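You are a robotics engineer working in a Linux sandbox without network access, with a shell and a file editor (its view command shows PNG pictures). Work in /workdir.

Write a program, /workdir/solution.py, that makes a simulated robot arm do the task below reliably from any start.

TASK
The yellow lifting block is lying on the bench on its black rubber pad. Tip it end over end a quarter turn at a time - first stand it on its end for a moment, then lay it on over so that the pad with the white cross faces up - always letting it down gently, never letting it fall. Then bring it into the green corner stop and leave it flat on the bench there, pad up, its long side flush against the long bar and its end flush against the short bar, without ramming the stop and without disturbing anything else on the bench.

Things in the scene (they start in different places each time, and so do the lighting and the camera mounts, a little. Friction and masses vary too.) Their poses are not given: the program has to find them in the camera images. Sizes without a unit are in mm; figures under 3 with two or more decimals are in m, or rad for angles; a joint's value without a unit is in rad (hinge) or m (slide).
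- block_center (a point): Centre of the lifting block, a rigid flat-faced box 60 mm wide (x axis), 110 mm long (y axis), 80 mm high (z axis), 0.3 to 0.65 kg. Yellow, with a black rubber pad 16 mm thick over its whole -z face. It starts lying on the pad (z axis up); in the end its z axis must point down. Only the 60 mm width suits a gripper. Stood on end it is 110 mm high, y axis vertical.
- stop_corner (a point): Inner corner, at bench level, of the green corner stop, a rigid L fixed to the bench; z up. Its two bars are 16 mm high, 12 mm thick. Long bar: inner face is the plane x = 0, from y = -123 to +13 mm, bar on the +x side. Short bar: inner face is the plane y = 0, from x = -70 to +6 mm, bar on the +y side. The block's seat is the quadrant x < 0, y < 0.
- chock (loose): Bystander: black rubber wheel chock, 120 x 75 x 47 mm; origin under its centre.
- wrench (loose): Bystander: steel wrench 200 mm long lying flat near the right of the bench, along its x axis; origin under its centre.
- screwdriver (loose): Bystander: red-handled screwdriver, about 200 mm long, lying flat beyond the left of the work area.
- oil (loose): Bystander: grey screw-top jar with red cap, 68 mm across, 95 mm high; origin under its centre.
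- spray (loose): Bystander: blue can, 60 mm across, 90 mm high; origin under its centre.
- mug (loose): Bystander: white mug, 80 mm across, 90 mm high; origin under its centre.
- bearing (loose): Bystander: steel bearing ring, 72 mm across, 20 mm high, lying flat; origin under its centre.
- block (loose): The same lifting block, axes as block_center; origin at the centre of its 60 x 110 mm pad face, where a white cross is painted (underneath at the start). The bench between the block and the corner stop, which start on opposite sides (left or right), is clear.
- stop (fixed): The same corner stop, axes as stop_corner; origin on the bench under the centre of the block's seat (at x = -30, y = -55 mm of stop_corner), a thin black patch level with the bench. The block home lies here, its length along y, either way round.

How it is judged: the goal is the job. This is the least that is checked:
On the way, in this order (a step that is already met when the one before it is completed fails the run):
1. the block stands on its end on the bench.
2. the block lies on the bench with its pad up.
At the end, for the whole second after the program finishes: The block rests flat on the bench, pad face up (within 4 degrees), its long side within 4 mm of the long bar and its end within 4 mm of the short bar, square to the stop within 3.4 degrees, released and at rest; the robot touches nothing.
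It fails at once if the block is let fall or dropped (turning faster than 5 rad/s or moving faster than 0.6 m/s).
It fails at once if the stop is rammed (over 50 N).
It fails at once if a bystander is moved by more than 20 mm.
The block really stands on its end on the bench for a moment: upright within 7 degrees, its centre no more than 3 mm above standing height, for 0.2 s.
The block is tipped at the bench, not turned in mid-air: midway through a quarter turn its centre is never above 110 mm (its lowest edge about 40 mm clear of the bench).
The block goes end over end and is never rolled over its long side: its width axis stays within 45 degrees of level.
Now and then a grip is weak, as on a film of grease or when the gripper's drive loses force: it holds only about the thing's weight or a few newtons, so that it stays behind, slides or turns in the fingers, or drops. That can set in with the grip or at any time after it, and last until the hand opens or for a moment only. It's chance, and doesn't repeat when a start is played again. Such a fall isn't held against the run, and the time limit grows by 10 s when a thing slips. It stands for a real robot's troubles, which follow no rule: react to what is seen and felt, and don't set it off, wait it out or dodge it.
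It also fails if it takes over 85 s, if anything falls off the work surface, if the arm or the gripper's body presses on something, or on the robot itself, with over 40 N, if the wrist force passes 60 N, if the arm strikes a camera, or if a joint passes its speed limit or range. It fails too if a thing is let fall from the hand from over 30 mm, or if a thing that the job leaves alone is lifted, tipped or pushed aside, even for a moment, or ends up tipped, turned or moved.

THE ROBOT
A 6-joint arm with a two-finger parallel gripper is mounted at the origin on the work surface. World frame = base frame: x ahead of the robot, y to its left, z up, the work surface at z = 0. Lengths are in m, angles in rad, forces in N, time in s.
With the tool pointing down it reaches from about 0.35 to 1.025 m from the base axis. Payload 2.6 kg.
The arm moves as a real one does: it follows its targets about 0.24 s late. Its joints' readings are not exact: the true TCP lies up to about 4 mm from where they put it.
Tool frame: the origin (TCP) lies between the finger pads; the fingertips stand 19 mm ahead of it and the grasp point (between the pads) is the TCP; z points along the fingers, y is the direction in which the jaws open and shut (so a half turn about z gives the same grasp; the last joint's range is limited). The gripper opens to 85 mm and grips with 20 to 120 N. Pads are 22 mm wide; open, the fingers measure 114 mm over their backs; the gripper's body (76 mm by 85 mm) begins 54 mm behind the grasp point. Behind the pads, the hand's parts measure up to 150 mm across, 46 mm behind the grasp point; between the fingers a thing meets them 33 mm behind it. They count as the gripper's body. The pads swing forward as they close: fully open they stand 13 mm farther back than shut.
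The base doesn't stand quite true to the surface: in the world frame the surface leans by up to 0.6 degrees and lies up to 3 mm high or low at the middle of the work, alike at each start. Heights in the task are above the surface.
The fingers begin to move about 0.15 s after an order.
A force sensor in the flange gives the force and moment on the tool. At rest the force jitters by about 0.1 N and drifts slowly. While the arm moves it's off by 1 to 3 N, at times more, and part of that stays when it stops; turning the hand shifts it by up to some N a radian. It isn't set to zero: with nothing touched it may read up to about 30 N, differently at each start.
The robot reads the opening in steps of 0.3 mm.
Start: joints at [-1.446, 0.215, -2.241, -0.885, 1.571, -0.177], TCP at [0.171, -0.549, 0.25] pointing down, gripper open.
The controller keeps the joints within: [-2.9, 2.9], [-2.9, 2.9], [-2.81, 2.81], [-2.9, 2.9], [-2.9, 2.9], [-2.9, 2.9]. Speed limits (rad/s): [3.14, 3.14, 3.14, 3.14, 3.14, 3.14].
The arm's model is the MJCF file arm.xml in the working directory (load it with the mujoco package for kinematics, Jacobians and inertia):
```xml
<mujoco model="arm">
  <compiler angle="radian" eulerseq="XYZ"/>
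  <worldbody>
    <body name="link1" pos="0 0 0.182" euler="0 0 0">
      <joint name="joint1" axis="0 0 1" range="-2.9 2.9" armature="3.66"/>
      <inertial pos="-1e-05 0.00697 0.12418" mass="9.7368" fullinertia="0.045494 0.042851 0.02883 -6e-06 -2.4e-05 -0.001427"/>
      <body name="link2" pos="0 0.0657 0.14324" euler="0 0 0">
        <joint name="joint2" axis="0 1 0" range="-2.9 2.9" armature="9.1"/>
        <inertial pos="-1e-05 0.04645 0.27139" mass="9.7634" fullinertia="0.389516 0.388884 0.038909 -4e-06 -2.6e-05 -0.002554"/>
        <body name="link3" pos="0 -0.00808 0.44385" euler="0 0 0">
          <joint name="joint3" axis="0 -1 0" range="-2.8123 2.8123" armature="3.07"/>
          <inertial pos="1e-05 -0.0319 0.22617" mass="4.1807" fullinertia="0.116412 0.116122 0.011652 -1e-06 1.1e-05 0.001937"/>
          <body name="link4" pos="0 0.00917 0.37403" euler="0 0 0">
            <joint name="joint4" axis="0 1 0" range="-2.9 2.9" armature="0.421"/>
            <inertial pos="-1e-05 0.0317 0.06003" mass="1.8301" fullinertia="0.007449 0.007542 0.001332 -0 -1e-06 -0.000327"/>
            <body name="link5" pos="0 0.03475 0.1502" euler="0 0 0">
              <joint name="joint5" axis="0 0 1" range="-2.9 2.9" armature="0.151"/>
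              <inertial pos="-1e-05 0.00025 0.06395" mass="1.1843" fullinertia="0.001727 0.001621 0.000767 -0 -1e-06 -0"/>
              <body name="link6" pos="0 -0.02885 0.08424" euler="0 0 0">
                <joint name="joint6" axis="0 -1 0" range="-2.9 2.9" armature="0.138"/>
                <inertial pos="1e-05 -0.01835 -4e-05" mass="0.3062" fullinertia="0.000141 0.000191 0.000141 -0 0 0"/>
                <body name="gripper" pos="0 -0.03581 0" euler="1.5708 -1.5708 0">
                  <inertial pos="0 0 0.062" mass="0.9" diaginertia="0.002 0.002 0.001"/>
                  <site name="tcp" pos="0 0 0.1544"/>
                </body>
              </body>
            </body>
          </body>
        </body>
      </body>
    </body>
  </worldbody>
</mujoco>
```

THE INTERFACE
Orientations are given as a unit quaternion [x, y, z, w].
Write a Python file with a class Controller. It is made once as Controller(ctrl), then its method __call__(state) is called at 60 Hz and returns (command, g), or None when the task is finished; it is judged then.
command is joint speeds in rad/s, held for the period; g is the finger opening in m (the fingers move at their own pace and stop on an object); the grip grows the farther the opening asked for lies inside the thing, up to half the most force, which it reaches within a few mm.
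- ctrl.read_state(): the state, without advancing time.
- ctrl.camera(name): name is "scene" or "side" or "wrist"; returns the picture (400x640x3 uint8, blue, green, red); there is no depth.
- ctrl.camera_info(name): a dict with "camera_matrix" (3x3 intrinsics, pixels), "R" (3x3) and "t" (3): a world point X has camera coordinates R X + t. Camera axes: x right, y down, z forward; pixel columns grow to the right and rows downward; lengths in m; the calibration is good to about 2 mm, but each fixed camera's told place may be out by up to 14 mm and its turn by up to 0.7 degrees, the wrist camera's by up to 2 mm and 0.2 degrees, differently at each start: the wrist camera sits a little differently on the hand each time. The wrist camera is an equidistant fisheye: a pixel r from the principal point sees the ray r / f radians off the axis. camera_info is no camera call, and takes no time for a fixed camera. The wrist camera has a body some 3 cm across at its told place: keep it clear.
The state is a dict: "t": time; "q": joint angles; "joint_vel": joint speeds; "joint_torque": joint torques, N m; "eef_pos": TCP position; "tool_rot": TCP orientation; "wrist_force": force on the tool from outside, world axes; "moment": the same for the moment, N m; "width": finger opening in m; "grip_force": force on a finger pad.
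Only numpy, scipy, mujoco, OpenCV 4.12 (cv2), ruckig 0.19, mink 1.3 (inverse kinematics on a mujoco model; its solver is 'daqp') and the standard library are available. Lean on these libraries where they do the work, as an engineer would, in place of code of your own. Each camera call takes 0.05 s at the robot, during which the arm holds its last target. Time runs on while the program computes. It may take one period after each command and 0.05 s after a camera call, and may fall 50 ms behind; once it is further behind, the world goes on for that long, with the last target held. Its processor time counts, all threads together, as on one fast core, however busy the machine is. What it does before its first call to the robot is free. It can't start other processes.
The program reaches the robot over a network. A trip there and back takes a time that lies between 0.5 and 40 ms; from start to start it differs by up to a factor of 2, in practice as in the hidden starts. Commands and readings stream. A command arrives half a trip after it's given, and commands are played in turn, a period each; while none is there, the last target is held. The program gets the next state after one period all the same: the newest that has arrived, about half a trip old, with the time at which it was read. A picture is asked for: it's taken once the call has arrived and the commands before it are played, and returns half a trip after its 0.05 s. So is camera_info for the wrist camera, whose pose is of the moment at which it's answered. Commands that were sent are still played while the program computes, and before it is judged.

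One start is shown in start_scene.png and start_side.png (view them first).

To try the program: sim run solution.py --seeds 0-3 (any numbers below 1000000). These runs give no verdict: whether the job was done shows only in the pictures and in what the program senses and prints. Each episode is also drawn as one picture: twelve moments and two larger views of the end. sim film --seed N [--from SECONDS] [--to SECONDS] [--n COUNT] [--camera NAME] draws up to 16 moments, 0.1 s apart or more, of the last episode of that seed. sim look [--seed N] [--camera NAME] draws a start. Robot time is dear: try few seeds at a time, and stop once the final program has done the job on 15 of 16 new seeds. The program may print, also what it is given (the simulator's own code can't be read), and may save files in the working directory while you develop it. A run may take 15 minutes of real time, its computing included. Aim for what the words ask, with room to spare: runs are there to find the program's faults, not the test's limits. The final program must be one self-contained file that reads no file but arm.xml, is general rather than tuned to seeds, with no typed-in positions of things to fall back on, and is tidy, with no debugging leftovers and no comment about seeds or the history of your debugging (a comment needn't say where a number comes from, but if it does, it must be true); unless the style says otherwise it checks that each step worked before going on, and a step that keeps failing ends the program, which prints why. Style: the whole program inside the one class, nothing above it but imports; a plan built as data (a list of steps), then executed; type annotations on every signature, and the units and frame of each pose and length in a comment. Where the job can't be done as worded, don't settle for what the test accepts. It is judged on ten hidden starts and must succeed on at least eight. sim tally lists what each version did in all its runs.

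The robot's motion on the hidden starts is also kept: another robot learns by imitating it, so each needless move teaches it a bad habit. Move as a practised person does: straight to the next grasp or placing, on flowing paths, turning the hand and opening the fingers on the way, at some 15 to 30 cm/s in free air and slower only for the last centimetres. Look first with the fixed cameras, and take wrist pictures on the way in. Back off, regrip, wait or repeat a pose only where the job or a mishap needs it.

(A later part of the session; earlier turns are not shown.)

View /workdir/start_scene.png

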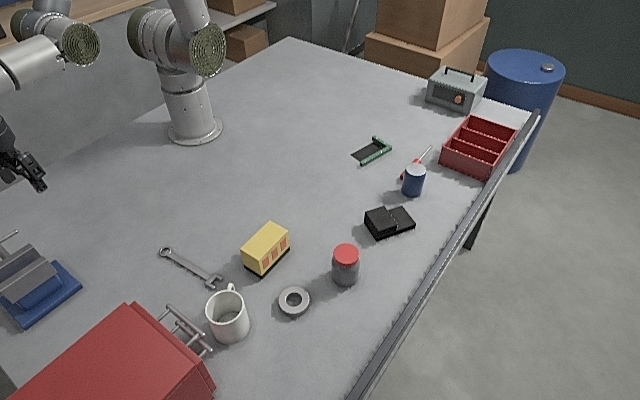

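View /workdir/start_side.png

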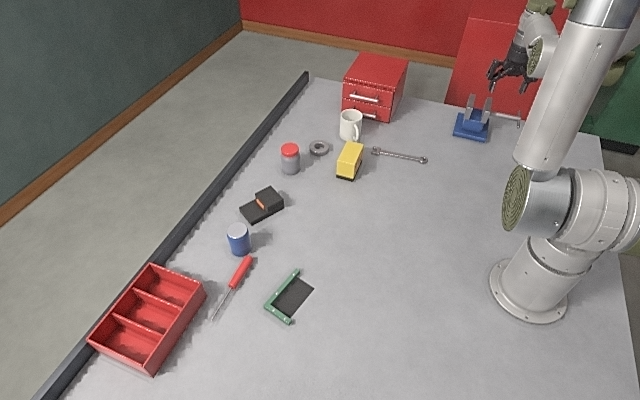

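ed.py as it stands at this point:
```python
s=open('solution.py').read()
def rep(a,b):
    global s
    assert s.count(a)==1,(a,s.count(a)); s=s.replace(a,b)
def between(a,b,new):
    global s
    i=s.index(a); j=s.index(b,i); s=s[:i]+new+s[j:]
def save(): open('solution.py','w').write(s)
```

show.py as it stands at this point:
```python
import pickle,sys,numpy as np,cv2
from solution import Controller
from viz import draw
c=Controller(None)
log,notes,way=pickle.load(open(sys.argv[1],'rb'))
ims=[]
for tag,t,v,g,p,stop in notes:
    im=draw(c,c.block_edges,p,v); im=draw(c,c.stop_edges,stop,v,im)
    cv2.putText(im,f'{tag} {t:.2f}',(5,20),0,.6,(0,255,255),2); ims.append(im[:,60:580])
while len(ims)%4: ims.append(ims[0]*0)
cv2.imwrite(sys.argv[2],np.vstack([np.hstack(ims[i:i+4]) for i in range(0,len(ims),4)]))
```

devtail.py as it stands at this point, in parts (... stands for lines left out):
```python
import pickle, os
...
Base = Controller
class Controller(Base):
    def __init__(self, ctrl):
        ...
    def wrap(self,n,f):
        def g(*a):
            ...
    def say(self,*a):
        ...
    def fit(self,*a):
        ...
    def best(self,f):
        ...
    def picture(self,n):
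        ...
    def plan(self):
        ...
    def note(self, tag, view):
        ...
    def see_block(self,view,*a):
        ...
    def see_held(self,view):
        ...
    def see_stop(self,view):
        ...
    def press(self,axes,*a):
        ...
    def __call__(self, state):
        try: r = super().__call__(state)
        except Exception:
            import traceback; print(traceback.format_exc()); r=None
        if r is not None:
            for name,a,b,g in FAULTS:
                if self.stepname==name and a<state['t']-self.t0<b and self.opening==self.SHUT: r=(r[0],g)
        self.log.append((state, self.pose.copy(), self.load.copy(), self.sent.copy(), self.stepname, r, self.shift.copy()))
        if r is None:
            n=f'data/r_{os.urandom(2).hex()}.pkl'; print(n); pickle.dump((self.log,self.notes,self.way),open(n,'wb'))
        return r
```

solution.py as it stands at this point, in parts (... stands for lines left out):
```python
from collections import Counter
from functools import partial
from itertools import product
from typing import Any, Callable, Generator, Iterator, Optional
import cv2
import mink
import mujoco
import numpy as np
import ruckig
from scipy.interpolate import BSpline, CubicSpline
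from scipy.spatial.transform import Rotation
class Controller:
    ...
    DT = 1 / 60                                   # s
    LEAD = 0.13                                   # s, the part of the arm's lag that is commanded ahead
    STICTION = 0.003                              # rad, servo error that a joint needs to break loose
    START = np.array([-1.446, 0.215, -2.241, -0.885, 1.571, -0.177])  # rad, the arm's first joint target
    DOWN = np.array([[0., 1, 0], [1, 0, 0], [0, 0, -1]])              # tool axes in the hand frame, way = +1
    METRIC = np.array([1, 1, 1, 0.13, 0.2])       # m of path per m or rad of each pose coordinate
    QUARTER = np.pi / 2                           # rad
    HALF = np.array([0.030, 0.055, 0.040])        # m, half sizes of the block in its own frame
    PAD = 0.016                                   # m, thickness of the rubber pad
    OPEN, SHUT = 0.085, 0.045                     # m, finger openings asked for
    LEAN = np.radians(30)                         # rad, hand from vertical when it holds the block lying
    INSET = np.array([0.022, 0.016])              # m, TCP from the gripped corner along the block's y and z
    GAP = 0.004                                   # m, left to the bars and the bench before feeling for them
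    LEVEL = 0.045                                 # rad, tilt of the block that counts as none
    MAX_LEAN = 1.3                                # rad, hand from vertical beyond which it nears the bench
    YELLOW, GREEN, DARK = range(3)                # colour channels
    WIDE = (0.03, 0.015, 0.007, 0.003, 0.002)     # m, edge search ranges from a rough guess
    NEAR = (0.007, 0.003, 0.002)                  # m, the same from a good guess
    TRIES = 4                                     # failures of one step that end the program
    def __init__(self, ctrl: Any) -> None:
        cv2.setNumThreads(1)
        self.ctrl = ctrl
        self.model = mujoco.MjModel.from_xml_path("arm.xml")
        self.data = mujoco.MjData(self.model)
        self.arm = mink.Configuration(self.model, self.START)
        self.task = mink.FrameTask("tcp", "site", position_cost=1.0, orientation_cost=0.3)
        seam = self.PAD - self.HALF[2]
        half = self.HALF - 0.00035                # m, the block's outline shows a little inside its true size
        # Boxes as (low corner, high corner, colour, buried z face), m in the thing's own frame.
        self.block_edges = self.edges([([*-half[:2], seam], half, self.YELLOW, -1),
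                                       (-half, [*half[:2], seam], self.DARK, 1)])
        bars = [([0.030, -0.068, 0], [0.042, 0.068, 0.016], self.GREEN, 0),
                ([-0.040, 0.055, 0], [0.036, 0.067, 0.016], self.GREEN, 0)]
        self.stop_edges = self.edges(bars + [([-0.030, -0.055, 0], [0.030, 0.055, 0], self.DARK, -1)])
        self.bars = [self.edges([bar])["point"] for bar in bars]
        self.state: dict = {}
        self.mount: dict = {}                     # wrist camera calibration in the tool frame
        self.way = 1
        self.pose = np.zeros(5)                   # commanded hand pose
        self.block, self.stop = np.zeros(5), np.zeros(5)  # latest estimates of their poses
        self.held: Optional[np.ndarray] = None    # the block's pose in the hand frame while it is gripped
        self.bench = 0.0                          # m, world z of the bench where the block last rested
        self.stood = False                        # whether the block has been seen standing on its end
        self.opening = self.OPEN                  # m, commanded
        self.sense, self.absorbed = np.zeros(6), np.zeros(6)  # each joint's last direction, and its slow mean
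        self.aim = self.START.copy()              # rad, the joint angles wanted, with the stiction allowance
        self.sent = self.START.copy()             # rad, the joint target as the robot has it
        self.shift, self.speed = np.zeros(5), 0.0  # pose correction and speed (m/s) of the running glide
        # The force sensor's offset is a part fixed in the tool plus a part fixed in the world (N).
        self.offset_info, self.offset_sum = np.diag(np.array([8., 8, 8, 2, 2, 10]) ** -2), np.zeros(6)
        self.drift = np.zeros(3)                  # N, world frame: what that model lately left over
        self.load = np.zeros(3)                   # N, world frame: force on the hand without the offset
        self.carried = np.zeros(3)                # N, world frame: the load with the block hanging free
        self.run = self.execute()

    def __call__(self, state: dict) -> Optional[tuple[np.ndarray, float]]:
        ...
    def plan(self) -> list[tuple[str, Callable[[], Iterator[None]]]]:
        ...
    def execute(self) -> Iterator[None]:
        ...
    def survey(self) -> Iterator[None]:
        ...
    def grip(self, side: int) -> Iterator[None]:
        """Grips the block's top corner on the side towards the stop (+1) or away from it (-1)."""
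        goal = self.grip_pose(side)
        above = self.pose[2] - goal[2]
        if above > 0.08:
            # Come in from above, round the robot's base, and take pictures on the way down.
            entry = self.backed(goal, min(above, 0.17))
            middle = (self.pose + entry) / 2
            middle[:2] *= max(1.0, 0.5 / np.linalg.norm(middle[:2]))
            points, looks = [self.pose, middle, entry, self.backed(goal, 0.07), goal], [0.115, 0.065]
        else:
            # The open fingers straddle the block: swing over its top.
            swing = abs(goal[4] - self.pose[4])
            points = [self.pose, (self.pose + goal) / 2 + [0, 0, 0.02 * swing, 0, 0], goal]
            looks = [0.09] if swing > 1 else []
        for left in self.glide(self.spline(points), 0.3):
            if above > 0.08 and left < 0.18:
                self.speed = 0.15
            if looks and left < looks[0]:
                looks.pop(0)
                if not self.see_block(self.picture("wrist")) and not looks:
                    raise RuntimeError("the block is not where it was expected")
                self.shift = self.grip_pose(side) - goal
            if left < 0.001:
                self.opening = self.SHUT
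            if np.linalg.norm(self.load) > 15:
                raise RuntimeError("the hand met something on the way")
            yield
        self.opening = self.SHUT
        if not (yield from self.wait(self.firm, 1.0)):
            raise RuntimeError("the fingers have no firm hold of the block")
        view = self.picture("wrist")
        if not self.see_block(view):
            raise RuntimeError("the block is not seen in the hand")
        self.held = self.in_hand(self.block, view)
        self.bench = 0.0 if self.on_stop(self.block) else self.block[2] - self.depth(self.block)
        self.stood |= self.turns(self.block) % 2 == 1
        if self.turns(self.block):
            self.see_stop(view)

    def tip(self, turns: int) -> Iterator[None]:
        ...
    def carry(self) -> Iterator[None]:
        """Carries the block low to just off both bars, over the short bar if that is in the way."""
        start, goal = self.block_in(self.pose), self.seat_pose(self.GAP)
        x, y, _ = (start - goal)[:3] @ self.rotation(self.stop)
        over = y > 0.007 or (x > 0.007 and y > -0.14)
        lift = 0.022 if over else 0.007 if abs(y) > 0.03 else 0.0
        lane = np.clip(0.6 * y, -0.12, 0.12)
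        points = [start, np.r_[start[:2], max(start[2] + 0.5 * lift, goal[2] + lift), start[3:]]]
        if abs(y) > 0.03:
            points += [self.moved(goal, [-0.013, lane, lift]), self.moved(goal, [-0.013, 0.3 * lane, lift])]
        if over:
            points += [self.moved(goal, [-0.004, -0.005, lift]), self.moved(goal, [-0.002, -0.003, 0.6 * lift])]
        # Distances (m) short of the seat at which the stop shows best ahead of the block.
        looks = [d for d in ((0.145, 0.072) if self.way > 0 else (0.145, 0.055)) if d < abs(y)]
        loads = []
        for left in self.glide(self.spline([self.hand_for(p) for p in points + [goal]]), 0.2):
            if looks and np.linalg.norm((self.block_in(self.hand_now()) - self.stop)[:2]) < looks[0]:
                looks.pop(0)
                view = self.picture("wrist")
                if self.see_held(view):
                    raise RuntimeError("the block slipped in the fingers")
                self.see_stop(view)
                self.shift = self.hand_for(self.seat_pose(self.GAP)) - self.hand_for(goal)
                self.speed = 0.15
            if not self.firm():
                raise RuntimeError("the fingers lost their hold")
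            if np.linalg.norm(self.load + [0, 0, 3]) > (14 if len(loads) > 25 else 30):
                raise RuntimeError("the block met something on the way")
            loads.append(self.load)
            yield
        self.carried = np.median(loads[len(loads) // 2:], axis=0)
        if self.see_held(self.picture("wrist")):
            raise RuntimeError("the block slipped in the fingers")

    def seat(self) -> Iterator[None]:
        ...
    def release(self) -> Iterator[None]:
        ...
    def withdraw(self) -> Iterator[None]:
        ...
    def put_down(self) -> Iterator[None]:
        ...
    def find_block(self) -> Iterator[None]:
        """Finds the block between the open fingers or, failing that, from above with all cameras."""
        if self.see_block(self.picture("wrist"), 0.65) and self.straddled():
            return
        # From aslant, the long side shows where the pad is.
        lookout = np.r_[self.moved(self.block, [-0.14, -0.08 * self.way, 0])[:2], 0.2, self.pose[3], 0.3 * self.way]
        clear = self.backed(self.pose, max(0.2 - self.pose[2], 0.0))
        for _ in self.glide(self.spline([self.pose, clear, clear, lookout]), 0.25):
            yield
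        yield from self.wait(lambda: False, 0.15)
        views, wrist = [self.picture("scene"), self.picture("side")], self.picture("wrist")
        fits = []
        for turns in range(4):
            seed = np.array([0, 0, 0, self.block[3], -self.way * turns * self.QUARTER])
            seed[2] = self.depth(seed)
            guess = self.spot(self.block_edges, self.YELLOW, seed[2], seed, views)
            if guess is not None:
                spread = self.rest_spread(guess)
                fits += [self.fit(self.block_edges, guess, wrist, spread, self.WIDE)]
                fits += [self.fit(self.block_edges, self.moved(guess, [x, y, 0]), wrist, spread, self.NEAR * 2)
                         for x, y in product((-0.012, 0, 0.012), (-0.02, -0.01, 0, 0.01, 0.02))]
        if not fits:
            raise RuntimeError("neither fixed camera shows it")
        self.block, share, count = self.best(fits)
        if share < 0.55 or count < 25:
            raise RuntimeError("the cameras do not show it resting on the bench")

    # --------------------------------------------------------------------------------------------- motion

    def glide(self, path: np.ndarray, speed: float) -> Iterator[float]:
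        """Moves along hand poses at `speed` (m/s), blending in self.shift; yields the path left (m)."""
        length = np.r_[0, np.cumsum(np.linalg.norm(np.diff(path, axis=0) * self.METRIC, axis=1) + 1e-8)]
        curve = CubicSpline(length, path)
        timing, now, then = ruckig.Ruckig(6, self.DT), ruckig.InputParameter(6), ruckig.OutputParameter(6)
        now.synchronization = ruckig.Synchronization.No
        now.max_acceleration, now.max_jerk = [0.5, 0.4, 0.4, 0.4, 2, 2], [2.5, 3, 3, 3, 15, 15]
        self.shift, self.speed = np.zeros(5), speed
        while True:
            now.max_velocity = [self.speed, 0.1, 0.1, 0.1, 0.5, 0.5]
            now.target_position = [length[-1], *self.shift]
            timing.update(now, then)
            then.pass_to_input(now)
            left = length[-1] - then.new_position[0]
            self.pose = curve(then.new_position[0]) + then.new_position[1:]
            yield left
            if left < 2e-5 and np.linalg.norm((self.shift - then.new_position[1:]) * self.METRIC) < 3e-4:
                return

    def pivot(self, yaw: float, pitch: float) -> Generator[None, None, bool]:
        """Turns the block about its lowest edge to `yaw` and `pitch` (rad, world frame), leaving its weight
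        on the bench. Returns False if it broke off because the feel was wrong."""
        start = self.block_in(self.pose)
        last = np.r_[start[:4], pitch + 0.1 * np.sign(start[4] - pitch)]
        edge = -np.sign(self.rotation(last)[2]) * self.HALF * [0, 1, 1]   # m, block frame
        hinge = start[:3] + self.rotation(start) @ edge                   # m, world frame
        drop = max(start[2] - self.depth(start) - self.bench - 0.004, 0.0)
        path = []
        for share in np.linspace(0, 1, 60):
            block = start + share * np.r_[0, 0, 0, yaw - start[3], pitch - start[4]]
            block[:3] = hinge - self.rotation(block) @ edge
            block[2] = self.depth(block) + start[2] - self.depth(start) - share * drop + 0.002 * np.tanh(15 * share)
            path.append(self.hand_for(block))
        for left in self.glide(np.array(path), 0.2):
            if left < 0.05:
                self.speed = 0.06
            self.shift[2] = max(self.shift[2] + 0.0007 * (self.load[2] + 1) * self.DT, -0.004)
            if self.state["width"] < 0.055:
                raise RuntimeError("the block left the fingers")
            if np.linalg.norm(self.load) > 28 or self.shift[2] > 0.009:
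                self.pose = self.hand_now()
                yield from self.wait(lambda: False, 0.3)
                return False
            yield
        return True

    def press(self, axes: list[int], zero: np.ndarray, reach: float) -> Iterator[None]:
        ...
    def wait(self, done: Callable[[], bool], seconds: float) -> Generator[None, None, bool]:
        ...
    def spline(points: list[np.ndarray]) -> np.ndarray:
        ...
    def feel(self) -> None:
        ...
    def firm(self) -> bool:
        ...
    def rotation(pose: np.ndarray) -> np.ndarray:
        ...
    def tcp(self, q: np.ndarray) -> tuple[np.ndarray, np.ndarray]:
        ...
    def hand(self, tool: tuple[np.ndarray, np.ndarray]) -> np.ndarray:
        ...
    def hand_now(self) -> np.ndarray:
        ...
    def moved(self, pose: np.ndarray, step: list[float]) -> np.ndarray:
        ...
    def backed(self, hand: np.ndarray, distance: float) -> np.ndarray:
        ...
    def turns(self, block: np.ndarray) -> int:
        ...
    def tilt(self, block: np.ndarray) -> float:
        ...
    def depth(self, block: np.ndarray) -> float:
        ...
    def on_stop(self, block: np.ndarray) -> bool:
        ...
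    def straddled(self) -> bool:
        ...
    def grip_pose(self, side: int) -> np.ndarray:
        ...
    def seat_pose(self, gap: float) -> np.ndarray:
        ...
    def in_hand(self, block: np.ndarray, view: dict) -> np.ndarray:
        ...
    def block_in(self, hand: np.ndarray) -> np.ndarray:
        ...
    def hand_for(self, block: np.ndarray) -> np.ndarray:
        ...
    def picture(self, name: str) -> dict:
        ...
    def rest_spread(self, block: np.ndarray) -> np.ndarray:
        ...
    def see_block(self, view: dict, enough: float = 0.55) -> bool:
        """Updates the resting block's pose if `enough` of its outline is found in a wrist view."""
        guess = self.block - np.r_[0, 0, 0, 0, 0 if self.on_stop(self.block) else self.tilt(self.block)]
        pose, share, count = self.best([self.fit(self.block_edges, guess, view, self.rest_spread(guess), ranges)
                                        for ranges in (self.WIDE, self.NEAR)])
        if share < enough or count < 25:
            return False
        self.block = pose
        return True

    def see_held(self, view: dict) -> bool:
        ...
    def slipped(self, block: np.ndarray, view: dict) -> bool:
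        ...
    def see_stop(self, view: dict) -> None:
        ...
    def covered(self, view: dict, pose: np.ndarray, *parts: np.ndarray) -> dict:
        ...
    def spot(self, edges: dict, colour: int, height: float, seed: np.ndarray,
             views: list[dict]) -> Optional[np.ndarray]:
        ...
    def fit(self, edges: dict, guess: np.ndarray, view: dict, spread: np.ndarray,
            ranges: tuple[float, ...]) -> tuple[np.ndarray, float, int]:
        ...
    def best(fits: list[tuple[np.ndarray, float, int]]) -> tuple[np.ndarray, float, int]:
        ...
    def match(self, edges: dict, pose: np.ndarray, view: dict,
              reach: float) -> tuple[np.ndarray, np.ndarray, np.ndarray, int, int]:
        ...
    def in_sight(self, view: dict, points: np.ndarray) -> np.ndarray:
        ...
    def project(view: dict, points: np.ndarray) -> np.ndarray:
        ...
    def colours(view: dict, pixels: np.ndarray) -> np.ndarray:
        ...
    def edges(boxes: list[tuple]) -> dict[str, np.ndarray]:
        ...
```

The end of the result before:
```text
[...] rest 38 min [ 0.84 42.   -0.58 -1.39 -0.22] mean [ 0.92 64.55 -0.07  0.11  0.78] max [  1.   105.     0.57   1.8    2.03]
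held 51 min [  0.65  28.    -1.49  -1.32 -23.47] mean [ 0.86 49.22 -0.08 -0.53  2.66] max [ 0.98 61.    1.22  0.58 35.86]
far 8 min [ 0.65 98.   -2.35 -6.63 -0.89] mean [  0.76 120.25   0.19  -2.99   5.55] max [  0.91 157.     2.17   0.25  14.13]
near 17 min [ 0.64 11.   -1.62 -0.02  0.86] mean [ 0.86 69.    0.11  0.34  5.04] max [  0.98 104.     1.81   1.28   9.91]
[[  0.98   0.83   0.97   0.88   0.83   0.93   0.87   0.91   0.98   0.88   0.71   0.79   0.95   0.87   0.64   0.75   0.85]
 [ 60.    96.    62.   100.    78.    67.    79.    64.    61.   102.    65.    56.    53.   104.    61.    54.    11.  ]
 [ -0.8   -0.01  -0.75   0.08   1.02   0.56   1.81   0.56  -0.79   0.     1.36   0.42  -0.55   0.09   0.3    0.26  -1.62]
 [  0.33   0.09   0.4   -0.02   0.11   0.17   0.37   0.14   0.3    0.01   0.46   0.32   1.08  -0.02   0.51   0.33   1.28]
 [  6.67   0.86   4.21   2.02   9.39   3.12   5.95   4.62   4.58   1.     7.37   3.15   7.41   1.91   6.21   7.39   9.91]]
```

```bash
cd /workdir; python - <<'E'
from ed import *
between("    def glide(","    def pivot(",'''    def glide(self, path: np.ndarray, speed: float, arrival: float = 0.3, over: float = 0.1) -> Iterator[float]:
        """Moves along hand poses at `speed` (m/s), easing to `arrival` (m/s) `over` the last stretch (m) and
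        blending in self.shift; yields the path that is left (m)."""
        pieces = np.linalg.norm(np.diff(path, axis=0) * self.METRIC, axis=1) + 1e-8
        left = pieces.sum() - np.r_[0, np.cumsum(pieces)]
        pace = np.interp(left[1:], [0, over], [min(arrival, speed), speed])
        progress = np.r_[0, np.cumsum(pieces * speed / pace)]
        curve = CubicSpline(progress, path)
        timing, now, then = ruckig.Ruckig(6, self.DT), ruckig.InputParameter(6), ruckig.OutputParameter(6)
        now.synchronization = ruckig.Synchronization.No
        now.max_velocity = [speed, 0.1, 0.1, 0.1, 0.5, 0.5]
        now.max_acceleration, now.max_jerk = [0.6, 0.4, 0.4, 0.4, 2, 2], [3, 3, 3, 3, 15, 15]
        self.shift = np.zeros(5)
        while True:
            now.target_position = [progress[-1], *self.shift]
            timing.update(now, then)
            then.pass_to_input(now)
            along, shift = then.new_position[0], np.array(then.new_position[1:])
            self.pose = curve(along) + shift
            yield np.interp(along, progress, left)
            if progress[-1] - along < 5e-5 and np.linalg.norm((self.shift - shift) * self.METRIC) < 5e-4:
                return

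''')
rep("self.shift, self.speed = np.zeros(5), 0.0  # pose correction and speed (m/s) of the running glide","self.shift = np.zeros(5)                  # correction to the poses of the running glide")
rep('''        for left in self.glide(self.spline(points), 0.3):
            if above > 0.08 and left < 0.18:
                self.speed = 0.15
''','''        for left in self.glide(self.spline(points), 0.3, 0.1 if above > 0.08 else 0.2, 0.3):
''')
rep('''        for left in self.glide(np.array(path), 0.2):
            if left < 0.05:
                self.speed = 0.06
''','''        for _ in self.glide(np.array(path), 0.2, 0.06, 0.06):
''')
rep("        for left in self.glide(self.spline([self.hand_for(p) for p in points + [goal]]), 0.2):\n            if looks and np.linalg.norm((self.block_in(self.hand_now()) - self.stop)[:2]) < looks[0]:",
"        for _ in self.glide(self.spline([self.hand_for(p) for p in points + [goal]]), 0.2, 0.04, 0.14):\n            self.block = self.block_in(self.hand_now())\n            if looks and np.linalg.norm((self.block - self.stop)[:2]) < looks[0]:")
rep("                self.speed = 0.15\n","")
between("        guess = self.block - np.r_","        self.block = pose\n        return True",'''        guess = self.block.copy()
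        if not self.on_stop(guess):
            guess[4] -= self.tilt(guess)
            guess[2] = self.bench + self.depth(guess)
        pose, share, count = self.best([self.fit(self.block_edges, guess, view, self.rest_spread(guess), ranges)
                                        for ranges in (self.WIDE, self.NEAR)])
        if share < enough or count < 25 or abs(pose[2] - self.depth(pose)) > 0.02:
            return False
''')
rep("abs(pose[2] - self.depth(pose)) > 0.02","abs(pose[2] - self.depth(pose)) > (0.02 if self.on_stop(pose) else 0.012)")
save()
d=open('devtail.py').read()
d=d.replace("        try: r = super()","        for name,a,b,g in FAULTS:\n            if self.stepname==name and a<state['t']-self.t0<b+.4 and .056<state['width']<.063 and self.opening==self.SHUT: self.realg=state['grip_force']; state=dict(state,grip_force=65.+state['grip_force']/100)\n        try: r = super()")
open('devtail.py','w').write(d)
E
. ./mk.sh; mk 1 "[('tip1',0.9,1.3,0.07),('tip3',0.5,3,0.0596),('carry1',0.8,9,0.0596)]"; sim run dev.py --seeds 10-11
```

```text
seed 10: ran (26.72 s, 0.37 s of it while the program computed)
  peaks (forces smoothed over 0.04 s; joint_speed as a share of its limit): {'wrist_N': 15.13, 'joint_speed': 0.46}
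  printed:
    2.69 grip1 block True [ 0.5961 -0.28    0.0403 -0.1992  0.    ] [-0.0018 -0.0188  0.0003 -0.0489  0.    ] 1.00 88
    3.06 grip1 block True [ 0.5963 -0.2811  0.0415 -0.1961 -0.    ] [ 0.0002 -0.0011  0.0012  0.0031 -0.    ] 1.00 64
    4.17 grip1 block True [ 0.5959 -0.2803  0.0392 -0.2009 -0.    ] [-0.0005  0.0008 -0.0023 -0.0048  0.    ] 0.96 52
    5.8 s: could not stand the block on its end: the block left the fingers
    while letting the block down: the block is not seen in the hand
    6.59 put_down1 block False [ 0.5992 -0.2723  0.0454 -0.1627 -1.5708] [-0.0094 -0.0555 -0.0255 -0.1016 -0.4885] 0.44 51
    8.67 put_down1 plan [ 0.5992 -0.2852  0.0399 -0.1157 -0.    ] (0.7391304347826086, 34)
    9.97 grip2 block True [ 0.5977 -0.2879  0.0425 -0.1265  0.    ] [-0.0014 -0.0028  0.0026 -0.0107  0.    ] 1.00 58
    10.34 grip2 block True [ 0.5978 -0.2867  0.0393 -0.1191  0.    ] [ 0.0001  0.0012 -0.0032  0.0073  0.    ] 0.86 76
    11.46 grip2 block True [ 0.5976 -0.2867  0.0389 -0.1253 -0.    ] [-0.0002  0.     -0.0004 -0.0061 -0.    ] 0.96 52
    14.06 tip2 held False [ 0.6035 -0.1924  0.0567  0.0392 -1.5692] [-0.0001 -0.0006  0.0001  0.     -0.0042] 0.96 52 shift -0.0002
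    14.06 tip2 press [2] [0. 0. 0.] [1.8698 1.208  2.5216]
    15.90 grip3 block True [ 0.6036 -0.1942  0.0547  0.0488 -1.5708] [ 0.0001 -0.0019 -0.002   0.0096 -0.0016] 0.95 58
    16.93 grip3 block True [ 0.6028 -0.1945  0.0538  0.0489 -1.5708] [-0.0008 -0.0002 -0.0009  0.0002  0.    ] 0.83 53
    16.93 grip3 stop span 0.050 [ 0.5562  0.2294 -0.0015  0.2047  0.    ] [-0.0044 -0.0149 -0.0015  0.0046  0.    ] 0.85 128
    19.52 tip3 held False [ 0.5964 -0.1011  0.0424  0.1265 -3.1393] [ 0.0005 -0.0001 -0.0006  0.     -0.0035] 0.86 54 shift 0.0004
    19.52 tip3 press [2] [0. 0. 0.] [0.787  0.3872 2.8236]
    20.90 carry1 held False [ 0.5639  0.0871  0.0491  0.1906 -3.1411] [ 0.0004 -0.0001 -0.0008  0.      0.0009] 0.81 52 shift 0.0000
    20.90 carry1 stop span 0.050 [0.5581 0.2215 0.0016 0.2182 0.    ] [ 0.0018 -0.008   0.0031  0.0135 -0.    ] 0.94 61
    21.42 carry1 held False [ 0.5569  0.1508  0.0522  0.2145 -3.1386] [ 0.0008  0.0007 -0.0006  0.      0.0123] 0.79 50 shift 0.0031
    21.42 carry1 stop span 0.050 [0.5587 0.2211 0.0022 0.2159 0.    ] [ 0.0006 -0.0003  0.0007 -0.0023  0.    ] 0.84 97
    22.55 carry1 held False [ 0.5553  0.216   0.0446  0.2158 -3.1407] [ 0.0007  0.0002 -0.0005  0.      0.0036] 0.83 38 shift 0.0038
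    24.08 seat1 press [1, 0, 2] [ 0.0041  0.0072 -0.0005] [-10.965   -2.0314   9.6537]
    24.14 seat1 held False [ 0.5597  0.2225  0.0458  0.2163 -3.142 ] [ 0.0003  0.0002 -0.0034  0.      0.0132] 0.93 42 shift 0.0038
    25.32 withdraw1 block True [ 0.5596  0.2201  0.0418  0.2157 -3.1416] [-0.0001 -0.0024 -0.004  -0.0005  0.0004] 0.89 85
    END way 1 gaps [-0.6865  1.2056  0.4309] yaw deg -0.01 fit 0.89 85
    25.32 withdraw1 stop span 0.050 [0.5592 0.2204 0.0019 0.2148 0.    ] [ 0.0005 -0.0007 -0.0004 -0.0012 -0.    ] 0.88 53
    the block is seated in the corner stop, pad up
    data/r_8a5f.pkl
seed 11: ran (27.17 s, 0.42 s of it while the program computed)
  peaks (forces smoothed over 0.04 s; joint_speed as a share of its limit): {'wrist_N': 18.5, 'joint_speed': 0.47}
  printed:
    2.48 grip1 block True [ 0.5316 -0.2563  0.0413 -0.2688 -0.    ] [-0.0025  0.007   0.0013  0.0101 -0.    ] 0.92 81
    2.86 grip1 block True [ 0.5321 -0.2549  0.0386 -0.2776 -0.    ] [ 0.0005  0.0014 -0.0027 -0.0088  0.    ] 0.99 87
    3.98 grip1 block True [ 0.5321 -0.2552  0.0391 -0.2782 -0.    ] [ 0.     -0.0003  0.0005 -0.0006 -0.    ] 0.91 49
    5.5 s: could not stand the block on its end: the block left the fingers
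    while letting the block down: the block is not seen in the hand
    6.38 put_down1 block False [ 0.5435 -0.2444  0.0541 -0.0901 -1.5708] [-0.0085 -0.0513 -0.0163  0.0329 -0.5009] 0.39 33
    8.44 put_down1 plan [ 0.5388 -0.2583  0.0397 -0.1688 -0.    ] (0.7291666666666666, 35)
    9.81 grip2 block True [ 0.5385 -0.2609  0.0406 -0.1856 -0.    ] [-0.0003 -0.0026  0.0009 -0.0169  0.    ] 1.00 58
    10.18 grip2 block True [ 0.5375 -0.2594  0.0365 -0.1827  0.    ] [-0.0011  0.0014 -0.0041  0.0029  0.    ] 1.00 88
    11.30 grip2 block True [ 0.5374 -0.2595  0.0382 -0.182  -0.    ] [-0.     -0.0001  0.0017  0.0007 -0.    ] 0.96 52
    13.88 tip2 held False [ 0.5508 -0.1651  0.0572 -0.0389 -1.5677] [ 0.0001 -0.0002 -0.0007  0.     -0.0166] 0.96 52 shift 0.0009
    13.88 tip2 press [2] [0. 0. 0.] [1.2908 2.8596 3.8694]
    15.72 grip3 block True [ 0.551  -0.1668  0.0535 -0.0292 -1.5708] [ 0.0003 -0.0017 -0.0037  0.0098 -0.0031] 0.98 60
    16.75 grip3 block True [ 0.5515 -0.1665  0.0529 -0.0313 -1.5708] [ 0.0004  0.0002 -0.0006 -0.0021  0.    ] 0.90 57
    16.75 grip3 stop span 0.050 [ 0.5306  0.2886 -0.0008 -0.2231 -0.    ] [-0.0014  0.0128 -0.0008 -0.0012 -0.    ] 0.78 117
    19.33 tip3 held False [ 0.5531 -0.0723  0.0427  0.029  -3.1364] [ 0.0003  0.0004 -0.0009  0.      0.0027] 0.86 54 shift 0.0030
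    19.72 tip3 press [2] [ 0.      0.     -0.0014] [-3.9151  1.5193  6.8461]
    21.28 carry1 held False [ 0.5024  0.1477  0.049  -0.1722 -3.1447] [ 0.0002  0.0003 -0.0009  0.      0.0056] 0.95 62 shift 0.0000
    21.28 carry1 stop span 0.050 [ 0.5301  0.2873  0.0016 -0.2091 -0.    ] [-0.0005 -0.0013  0.0024  0.014  -0.    ] 0.98 56
    21.82 carry1 held False [ 0.5033  0.2219  0.0523 -0.1999 -3.1411] [ 0.0007  0.0012 -0.0005  0.      0.0182] 0.87 55 shift 0.0024
    21.82 carry1 stop span 0.050 [ 0.5304  0.2851  0.0023 -0.2074 -0.    ] [ 0.0004 -0.0023  0.0007  0.0017  0.    ] 0.89 102
    22.95 carry1 held False [ 0.5253  0.2814  0.0452 -0.2076 -3.1425] [ 0.0005  0.0007 -0.0004  0.      0.0026] 0.80 36 shift 0.0031
    24.53 seat1 press [1, 0, 2] [ 0.002   0.0048 -0.003 ] [-13.4812  -4.56    14.2842]
    24.59 seat1 held False [ 0.5309  0.2846  0.0444 -0.2079 -3.1421] [ 0.0003 -0.     -0.0007  0.     -0.0045] 0.75 33 shift 0.0031
    25.77 withdraw1 block True [ 0.5306  0.2828  0.042  -0.208  -3.1416] [-0.0002 -0.0018 -0.0024 -0.0001  0.0005] 0.89 86
    END way 1 gaps [-0.6467  2.2003  0.305 ] yaw deg -0.04 fit 0.89 86
    25.77 withdraw1 stop span 0.050 [ 0.5307  0.283   0.0018 -0.2072 -0.    ] [ 0.0003 -0.0021 -0.0005  0.0002 -0.    ] 0.88 53
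    the block is seated in the corner stop, pad up
    data/r_a149.pkl
seed 10 drawn, picture: /workdir/pics/film_37_10.png
seed 11 drawn, picture: /workdir/pics/film_37_11.png
2 run
```

```bash
cd /workdir; python -c "
import pickle,numpy as np
log=pickle.load(open('data/r_8a5f.pkl','rb'))[0]
print([(round(l[0]['t'],1),round((l[0]['grip_force']-65)*100),round(l[0]['width']*1e3,1)) for l in log if 17<l[0]['t']<25][::12])"; python show.py data/r_8a5f.pkl pics/m.png; python -c "
import cv2;i=cv2.imread('pics/m.png');cv2.imwrite('pics/m.png',i[:800])"
```

View /workdir/pics/m.png

```text
[(17.0, -11, 59.2), (17.2, 33, 59.2), (17.4, -14, 59.2), (17.6, 65, 59.2), (17.8, 29, 59.6), (18.0, 29, 59.6), (18.2, 29, 59.6), (18.4, 28, 59.6), (18.6, 28, 59.6), (18.8, 28, 59.6), (19.0, 27, 59.6), (19.2, 27, 59.6), (19.4, 27, 59.6), (19.7, -3867, 59.6), (19.9, -15, 59.2), (20.1, -12, 59.2), (20.3, -14, 59.2), (20.5, 65, 59.2), (20.7, 26, 59.6), (20.9, 26, 59.6), (21.1, 26, 59.6), (21.3, 26, 59.6), (21.6, 26, 59.6), (21.8, 26, 59.6), (22.0, 26, 59.6), (22.2, 26, 59.6), (22.4, 26, 59.6), (22.6, -3863, 59.6), (22.8, 244, 59.2), (23.0, 159, 59.2), (23.2, -2024, 59.6), (23.4, 599, 58.9), (23.6, 626, 58.9), (23.8, 680, 58.9), (24.0, 786, 58.9), (24.3, 787, 58.9), (24.5, -6500, 82.8), (24.7, -6500, 85.0), (24.9, -6500, 85.0)]
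```

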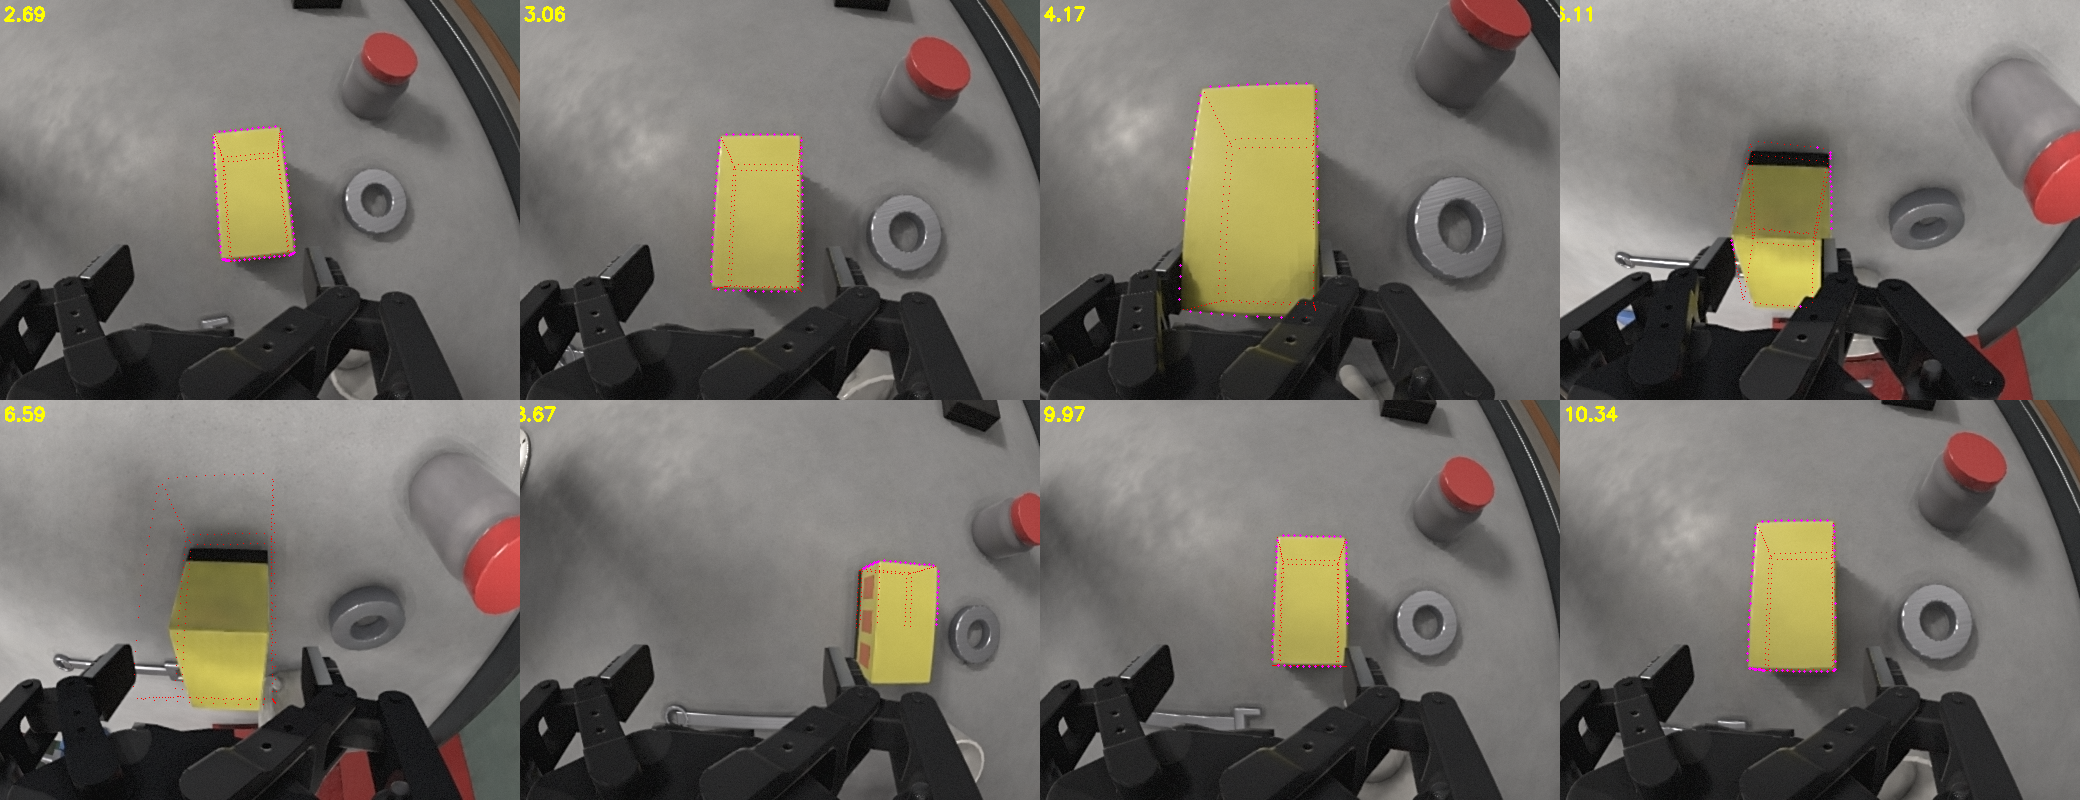

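```bash
cd /workdir; python - <<'E'
from ed import *
rep("[-0.14, -0.08 * self.way, 0])[:2], 0.2, self.pose[3], 0.3 * self.way]","[-0.14, -0.115 * self.way, 0])[:2], 0.23, self.pose[3], 0.3 * self.way]")
save()
E
. ./mk.sh; mk 1 "[('tip1',0.0,9,0.0603),('tip2',0.7,9,0.0603),('carry1',0.7,9,0.0603)]"; sim run dev.py --seeds 1-2 > o.txt; cat o.txt;  python -c "
import pickle,re
log=pickle.load(open(re.findall('data/r_.*pkl',open('o.txt').read())[0],'rb'))[0]
print([(round(l[0]['t'],1),round((l[0]['grip_force']-65)*100),round(l[0]['width']*1e3,1)) for l in log if 5<l[0]['t']<8][::12])"
```

```text
seed 1: ran (45.47 s, 1.09 s of it while the program computed)
  peaks (forces smoothed over 0.04 s; joint_speed as a share of its limit): {'wrist_N': 17.98, 'joint_speed': 0.45}
  printed:
    3.80 grip1 block True [ 0.5448  0.2477  0.0421  0.2786 -0.    ] [ 0.0002  0.0076  0.0021  0.0237 -0.    ] 0.95 72
    4.17 grip1 block True [0.5429 0.2491 0.0441 0.2843 0.    ] [-0.0019  0.0014  0.002   0.0057  0.    ] 1.00 64
    5.29 grip1 block True [0.5439 0.2481 0.0427 0.271  0.    ] [ 0.001  -0.001  -0.0014 -0.0133  0.    ] 0.96 52
    7.9 s: could not stand the block on its end: the block is not seen in the hand
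    while letting the block down: the block is not seen in the hand
    8.72 put_down1 block False [0.5653 0.1585 0.0571 0.108  1.5708] [ 0.0017  0.0027 -0.0042  0.0004  0.0043] 0.16 10
    11.31 put_down1 plan [0.5432 0.2499 0.0429 0.2763 0.    ] (0.8267716535433071, 105)
    12.74 grip2 block True [ 0.5445  0.249   0.0429  0.267  -0.    ] [ 0.0013 -0.0009 -0.0001 -0.0093 -0.    ] 1.00 88
    13.11 grip2 block True [ 0.5441  0.2494  0.0425  0.267  -0.    ] [-0.0005  0.0004 -0.0004  0.      0.    ] 0.91 80
    14.22 grip2 block True [0.5447 0.2489 0.0426 0.2533 0.    ] [ 0.0007 -0.0005  0.0002 -0.0137  0.    ] 0.96 52
    16.8 s: could not stand the block on its end: the block is not seen in the hand
    while letting the block down: the block is not seen in the hand
    17.64 put_down2 block False [0.5654 0.1556 0.0576 0.099  1.5708] [ 0.0016  0.0002 -0.003   0.0016  0.0049] 0.08 5
    20.23 put_down2 plan [0.5474 0.2545 0.0443 0.2156 0.    ] (0.7777777777777778, 98)
    21.67 grip3 block True [ 0.549   0.2544  0.0437  0.2043 -0.    ] [ 0.0016 -0.0001 -0.0007 -0.0114 -0.    ] 1.00 88
    22.03 grip3 block True [ 0.5489  0.2545  0.0424  0.2043 -0.    ] [-0.0001  0.     -0.0012  0.0001  0.    ] 0.89 78
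    23.15 grip3 block True [0.5496 0.254  0.0424 0.1909 0.    ] [ 0.0007 -0.0004 -0.0001 -0.0134  0.    ] 0.96 52
    25.73 tip3 held False [0.5639 0.1598 0.0583 0.0655 1.5648] [ 0.0003  0.0009 -0.0009  0.      0.0338] 0.96 52 shift -0.0025
    25.73 tip3 press [2] [0. 0. 0.] [-1.2531 -2.1518  1.4193]
    27.58 grip4 block True [0.5639 0.1627 0.0575 0.0728 1.5708] [-0.      0.0029 -0.0009  0.0074  0.006 ] 0.95 58
    28.60 grip4 block True [0.5641 0.1629 0.0555 0.0785 1.5708] [ 0.0002  0.0002 -0.002   0.0056  0.    ] 0.97 60
    28.60 grip4 stop span 0.050 [ 0.5644 -0.2138 -0.0015 -0.0486  0.    ] [ 0.0023  0.0048 -0.0015  0.01    0.    ] 0.77 115
    31.18 tip4 held False [0.5696 0.0678 0.043  0.0153 3.1372] [-0.      0.0006 -0.0006  0.      0.0146] 0.94 59 shift -0.0010
    31.18 tip4 press [2] [0. 0. 0.] [-2.1269 -2.6711  3.2368]
    32.35 carry1 held True [ 0.5563 -0.0424  0.0429 -0.0277  3.151 ] [-0.0002  0.0126 -0.0334  0.      0.0073] 0.84 72 shift 0.0000
    32.4 s: could not carry the block to the stop: the block slipped in the fingers
    while letting the block down: the block is not seen in the hand
    33.19 put_down3 block True [ 0.5574 -0.0402  0.041  -0.0392  3.1416] [ 0.0025  0.0157 -0.0022 -0.0012 -0.0092] 0.87 81
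    35.59 put_down3 plan [ 0.5579 -0.0389  0.0413 -0.0308  3.1416] (0.7638888888888888, 110)
    37.30 grip5 block True [ 0.558  -0.0402  0.0403 -0.0283  3.1416] [ 0.0001 -0.0013 -0.001   0.0025  0.    ] 0.66 89
    37.67 grip5 block True [ 0.5575 -0.0405  0.0409 -0.0338  3.1416] [-0.0005 -0.0003  0.0006 -0.0055  0.    ] 1.00 116
    38.78 grip5 block True [ 0.5589 -0.0399  0.0404 -0.043   3.1416] [ 0.0014  0.0006 -0.0004 -0.0092 -0.    ] 0.91 61
    38.78 grip5 stop span 0.050 [ 0.5659 -0.2102 -0.0017 -0.04    0.    ] [ 0.0016  0.0036 -0.0002  0.0086  0.    ] 0.59 45
    39.42 carry2 held False [ 0.556  -0.0679  0.0634 -0.0335  3.1419] [-0.0003 -0.0001  0.0001  0.     -0.0007] 0.89 58 shift 0.0000
    39.42 carry2 stop span 0.050 [ 0.5658 -0.2093 -0.0021 -0.0419  0.    ] [-0.0001  0.0009 -0.0005 -0.0019 -0.    ] 0.65 59
    39.98 carry2 held False [ 0.5509 -0.1577  0.064  -0.0417  3.1398] [-0.0004 -0.0012 -0.0004  0.     -0.024 ] 0.88 56 shift -0.0005
    39.98 carry2 stop span 0.058 [ 0.5654 -0.211  -0.0026 -0.0401  0.    ] [-0.0004 -0.0017 -0.0005  0.0018  0.    ] 0.80 55
    41.19 carry2 held False [ 0.5628 -0.2148  0.042  -0.0408  3.1408] [-0.0003 -0.0002  0.0001  0.     -0.0018] 0.85 52 shift -0.0010
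    42.76 seat1 press [1, 0, 2] [ 0.0007  0.0055 -0.0041] [-13.8417   1.1452  13.4235]
    42.81 seat1 held False [ 0.5632 -0.2093  0.0396 -0.0405  3.1411] [-0.0004 -0.0007 -0.0002  0.     -0.0144] 0.83 49 shift -0.0010
    43.99 withdraw1 block True [ 0.5623 -0.2109  0.0406 -0.0383  3.1416] [-0.0009 -0.0016  0.001   0.0022  0.0004] 0.99 110
    END way -1 gaps [ 3.0651 -0.0011 -3.2229] yaw deg 0.11 fit 0.99 110
    43.99 withdraw1 stop span 0.050 [ 0.5654 -0.211  -0.0026 -0.0401  0.    ] [-0.0015  0.0028  0.0002  0.0024 -0.    ] 0.94 16
    the block is seated in the corner stop, pad up
    data/r_4de8.pkl
seed 2: ran (52.53 s, 0.94 s of it while the program computed)
  peaks (forces smoothed over 0.04 s; joint_speed as a share of its limit): {'wrist_N': 35.96, 'joint_speed': 0.48}
  printed:
    2.58 grip1 block True [ 0.5421 -0.2722  0.0412 -0.2363  0.    ] [-0.0033 -0.0114  0.0012  0.011   0.    ] 0.91 80
    2.96 grip1 block True [ 0.5424 -0.2741  0.0416 -0.2322 -0.    ] [ 0.0003 -0.0019  0.0004  0.0041 -0.    ] 1.00 64
    4.08 grip1 block True [ 0.5428 -0.2734  0.0399 -0.2356 -0.    ] [ 0.0004  0.0007 -0.0017 -0.0034 -0.    ] 0.96 52
    6.7 s: could not stand the block on its end: the block is not seen in the hand
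    while letting the block down: the block is not seen in the hand
    7.51 put_down1 block False [ 0.5783 -0.1866  0.0549 -0.1183 -1.5708] [ 0.0167 -0.0063 -0.0033 -0.0099 -0.0011] 0.14 8
    10.09 put_down1 plan [ 0.5445 -0.2721  0.0394 -0.2421 -0.    ] (0.7058823529411765, 36)
    11.51 grip2 block True [ 0.5437 -0.2729  0.0411 -0.2367  0.    ] [-0.0008 -0.0008  0.0017  0.0054  0.    ] 0.98 86
    11.88 grip2 block True [ 0.5426 -0.2736  0.0407 -0.2373 -0.    ] [-0.0011 -0.0008 -0.0004 -0.0007 -0.    ] 1.00 88
    12.99 grip2 block True [ 0.543  -0.2737  0.0398 -0.2387 -0.    ] [ 0.0004 -0.     -0.0009 -0.0014 -0.    ] 0.96 52
    15.59 tip2 held False [ 0.5614 -0.1806  0.0584 -0.1074 -1.5684] [-0.0002  0.0015 -0.0006  0.      0.0035] 0.98 53 shift 0.0009
    15.68 tip2 press [2] [0.     0.     0.0001] [0.2575 0.4077 0.833 ]
    17.51 grip3 block True [ 0.5614 -0.182   0.0552 -0.0973 -1.5708] [ 0.     -0.0014 -0.0032  0.0101 -0.0024] 0.98 60
    18.52 grip3 block True [ 0.5621 -0.1824  0.0542 -0.0936 -1.5708] [ 0.0007 -0.0004 -0.001   0.0037  0.    ] 0.93 56
    18.52 grip3 stop span 0.050 [ 0.5683  0.2756 -0.0009 -0.2678  0.    ] [-0.0023 -0.0064 -0.0009  0.0019  0.    ] 0.63 94
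    21.11 tip3 held False [ 0.5692 -0.0883  0.0438 -0.036  -3.1357] [-0.0001  0.0001 -0.0005  0.      0.0089] 0.90 57 shift 0.0035
    21.64 tip3 press [2] [ 0.      0.     -0.0027] [-5.0031  3.3549  7.6872]
    23.23 carry1 held True [ 0.5358  0.1257  0.0574 -0.2204 -3.2426] [ 0.0037 -0.013   0.0009  0.     -0.096 ] 0.58 35 shift 0.0000
    23.2 s: could not carry the block to the stop: the block slipped in the fingers
    23.58 put_down2 held False [ 0.5355  0.1405  0.0579 -0.2267 -3.2426] [ 0.0006 -0.0013 -0.0031  0.      0.0305] 0.57 34 shift 0.0000
    24.57 put_down2 held True [ 0.5362  0.1288  0.0571 -0.2227 -3.1966] [ 0.0009 -0.0053  0.0008  0.     -0.0425] 0.60 35 shift 0.0045
    25.45 put_down2 press [2] [0. 0. 0.] [-0.6724  4.7272  4.5673]
    25.83 put_down2 block True [ 0.5311  0.1165  0.0421 -0.2043 -3.1416] [-0.0051 -0.0123 -0.015   0.0184  0.055 ] 0.88 67
    25.83 put_down2 plan [ 0.5311  0.1165  0.0421 -0.2043 -3.1416] (0.881578947368421, 67)
    26.92 grip4 block True [ 0.5334  0.1169  0.044  -0.187  -3.1416] [0.0023 0.0003 0.0019 0.0173 0.    ] 0.76 47
    26.92 grip4 stop span 0.050 [ 0.5662  0.2679 -0.0008 -0.2578  0.    ] [-0.0021 -0.0077  0.0001  0.01   -0.    ] 0.87 40
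    27.37 carry2 held False [ 0.531   0.1274  0.0469 -0.2162 -3.1404] [-0.0006  0.0002 -0.0003  0.      0.0119] 0.90 56 shift 0.0000
    27.37 carry2 stop span 0.050 [ 0.5661  0.2683 -0.0004 -0.2538  0.    ] [-0.0001  0.0004  0.0004  0.0039 -0.    ] 0.75 40
    27.95 carry2 held True [ 0.5356  0.2077  0.0467 -0.2489 -3.0676] [ 0.0001  0.0047 -0.0024  0.      0.0737] 0.92 59 shift 0.0004
    27.9 s: could not carry the block to the stop: the block slipped in the fingers
    28.30 put_down3 held False [ 0.5362  0.2151  0.0446 -0.2494 -3.0684] [-0.     -0.0007  0.      0.     -0.0231] 0.91 58 shift 0.0004
    29.08 put_down3 held False [ 0.5391  0.2164  0.0451 -0.2469 -3.1403] [ 0.0001  0.0011 -0.0006  0.      0.0169] 0.91 59 shift 0.0001
    29.08 put_down3 press [2] [0. 0. 0.] [ 0.4706 -2.033   5.8681]
    29.47 put_down3 block True [ 0.5387  0.2165  0.0437 -0.2479 -3.1416] [-0.0004  0.     -0.0014 -0.001  -0.0012] 0.84 73
    29.47 put_down3 plan [ 0.5387  0.2165  0.0437 -0.2479 -3.1416] (0.8390804597701149, 73)
    30.36 grip5 block True [ 0.5417  0.2171  0.0452 -0.226  -3.1416] [ 0.0031  0.0006  0.0015  0.022  -0.    ] 0.80 49
    30.36 grip5 stop span 0.058 [ 0.5667  0.2687  0.0017 -0.2482  0.    ] [0.0006 0.0004 0.0021 0.0057 0.    ] 0.60 88
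    31.79 carry3 held False [ 0.5611  0.2666  0.0455 -0.2473 -3.1424] [-0.0006  0.0002 -0.0005  0.      0.0071] 0.70 33 shift 0.0000
    32.94 seat1 press [1, 0, 2] [0.0022 0.0065 0.    ] [-14.5396  -6.6337  15.7276]
    32.99 seat1 held False [ 0.5645  0.2721  0.0455 -0.2469 -3.1433] [-0.0006  0.0003 -0.0004  0.      0.0083] 0.70 31 shift 0.0000
    34.17 withdraw1 block True [ 0.5627  0.2724  0.0445 -0.2681 -3.1416] [-0.0018  0.0003 -0.001  -0.0212  0.0017] 0.88 84
    END way 1 gaps [ 4.786  -2.6281 -2.8007] yaw deg -1.14 fit 0.88 84
    34.17 withdraw1 stop span 0.050 [ 0.5665  0.2674  0.0016 -0.2529  0.    ] [-0.0002 -0.0013 -0.0001 -0.0047  0.    ] 0.86 55
    34.2 s: could not withdraw and check the seat: it lies [ 4.9 -3.9] mm off the bars, -0.015 rad askew
    34.52 put_down4 block True [ 0.5612  0.269   0.043  -0.2488 -3.1416] [-0.0015 -0.0033 -0.0015  0.0193  0.    ] 0.78 76
    36.67 put_down4 plan [ 0.5625  0.2707  0.0386 -0.2704 -3.196 ] (0.8306451612903226, 103)
    38.44 grip6 block True [ 0.5623  0.2699  0.0427 -0.2557 -3.1416] [-0.0002 -0.0008  0.0041  0.0147  0.0544] 0.86 82
    38.81 grip6 block True [ 0.5613  0.269   0.0426 -0.2459 -3.1416] [-0.0011 -0.0009 -0.0001  0.0098  0.    ] 0.81 79
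    39.92 grip6 block True [ 0.5651  0.2713  0.0454 -0.2315 -3.1416] [ 0.0038  0.0023  0.0028  0.0144 -0.    ] 0.79 34
    39.92 grip6 stop span 0.050 [ 0.5667  0.2678  0.0022 -0.2508  0.    ] [0.0002 0.0005 0.0006 0.002  0.    ] 0.79 38
    40.1 s: could not carry the block to the stop: the fingers lost their hold
    40.49 put_down5 held False [ 0.5651  0.2697  0.0455 -0.2457 -3.1441] [-0.0005  0.0013 -0.0005  0.      0.0251] 0.78 35 shift 0.0000
    40.84 put_down5 press [2] [ 0.      0.     -0.0011] [-1.7256  1.3483  0.7173]
    41.23 put_down5 block False [ 0.5631  0.2692  0.0434 -0.2517 -3.1416] [-0.002  -0.0005 -0.0021 -0.0059  0.0025] 0.65 40
    43.61 put_down5 plan [ 0.5642  0.2698  0.0386 -0.2627 -3.1932] (0.8278688524590164, 101)
    45.38 grip7 block True [ 0.564   0.2687  0.0421 -0.2446 -3.1416] [-0.0003 -0.0011  0.0034  0.0182  0.0516] 0.86 83
    45.74 grip7 block True [ 0.5634  0.2686  0.0431 -0.2423 -3.1416] [-0.0006 -0.0001  0.0011  0.0023  0.    ] 0.77 74
    46.86 grip7 block True [ 0.5667  0.27    0.045  -0.2273 -3.1416] [ 0.0033  0.0013  0.0019  0.015  -0.    ] 0.71 30
    46.86 grip7 stop span 0.050 [ 0.5667  0.2679  0.0023 -0.2506  0.    ] [0.     0.     0.0001 0.0002 0.    ] 0.83 38
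    48.16 carry5 held False [ 0.5632  0.2653  0.0466 -0.2551 -3.1386] [-0.0002  0.0005 -0.0002  0.      0.0096] 0.78 35 shift 0.0000
    49.79 seat2 press [1, 0, 2] [ 0.0043  0.0062 -0.0021] [-5.2206 -2.7701 10.1527]
    49.84 seat2 held False [ 0.5688  0.2692  0.0452 -0.2495 -3.1424] [-0.0005  0.     -0.0005  0.      0.0047] 0.81 34 shift 0.0000
    51.02 withdraw2 block True [ 0.5666  0.2682  0.0434 -0.2555 -3.1416] [-0.0021 -0.001  -0.0017 -0.006   0.0008] 0.90 86
    END way 1 gaps [ 0.228  -0.3291 -1.169 ] yaw deg -0.28 fit 0.90 86
    51.02 withdraw2 stop span 0.050 [ 0.5666  0.268   0.0021 -0.2541  0.    ] [-0.0002  0.0001 -0.0002 -0.0034 -0.    ] 0.88 53
    the block is seated in the corner stop, pad up
    data/r_4414.pkl
seed 1 drawn, picture: /workdir/pics/film_39_1.png
seed 2 drawn, picture: /workdir/pics/film_39_2.png
2 run
[(5.0, -6500, 85.0), (5.2, -6500, 63.4), (5.5, 66, 59.2), (5.7, 0, 60.2), (5.9, 1, 60.2), (6.1, 1, 60.2), (6.3, 0, 60.2), (6.5, 0, 60.2), (6.7, 0, 60.2), (6.9, 0, 60.2), (7.1, 0, 60.2), (7.3, 0, 60.2), (7.5, 0, 60.2), (7.7, 0, 60.2), (7.9, -6500, 60.2)]
```

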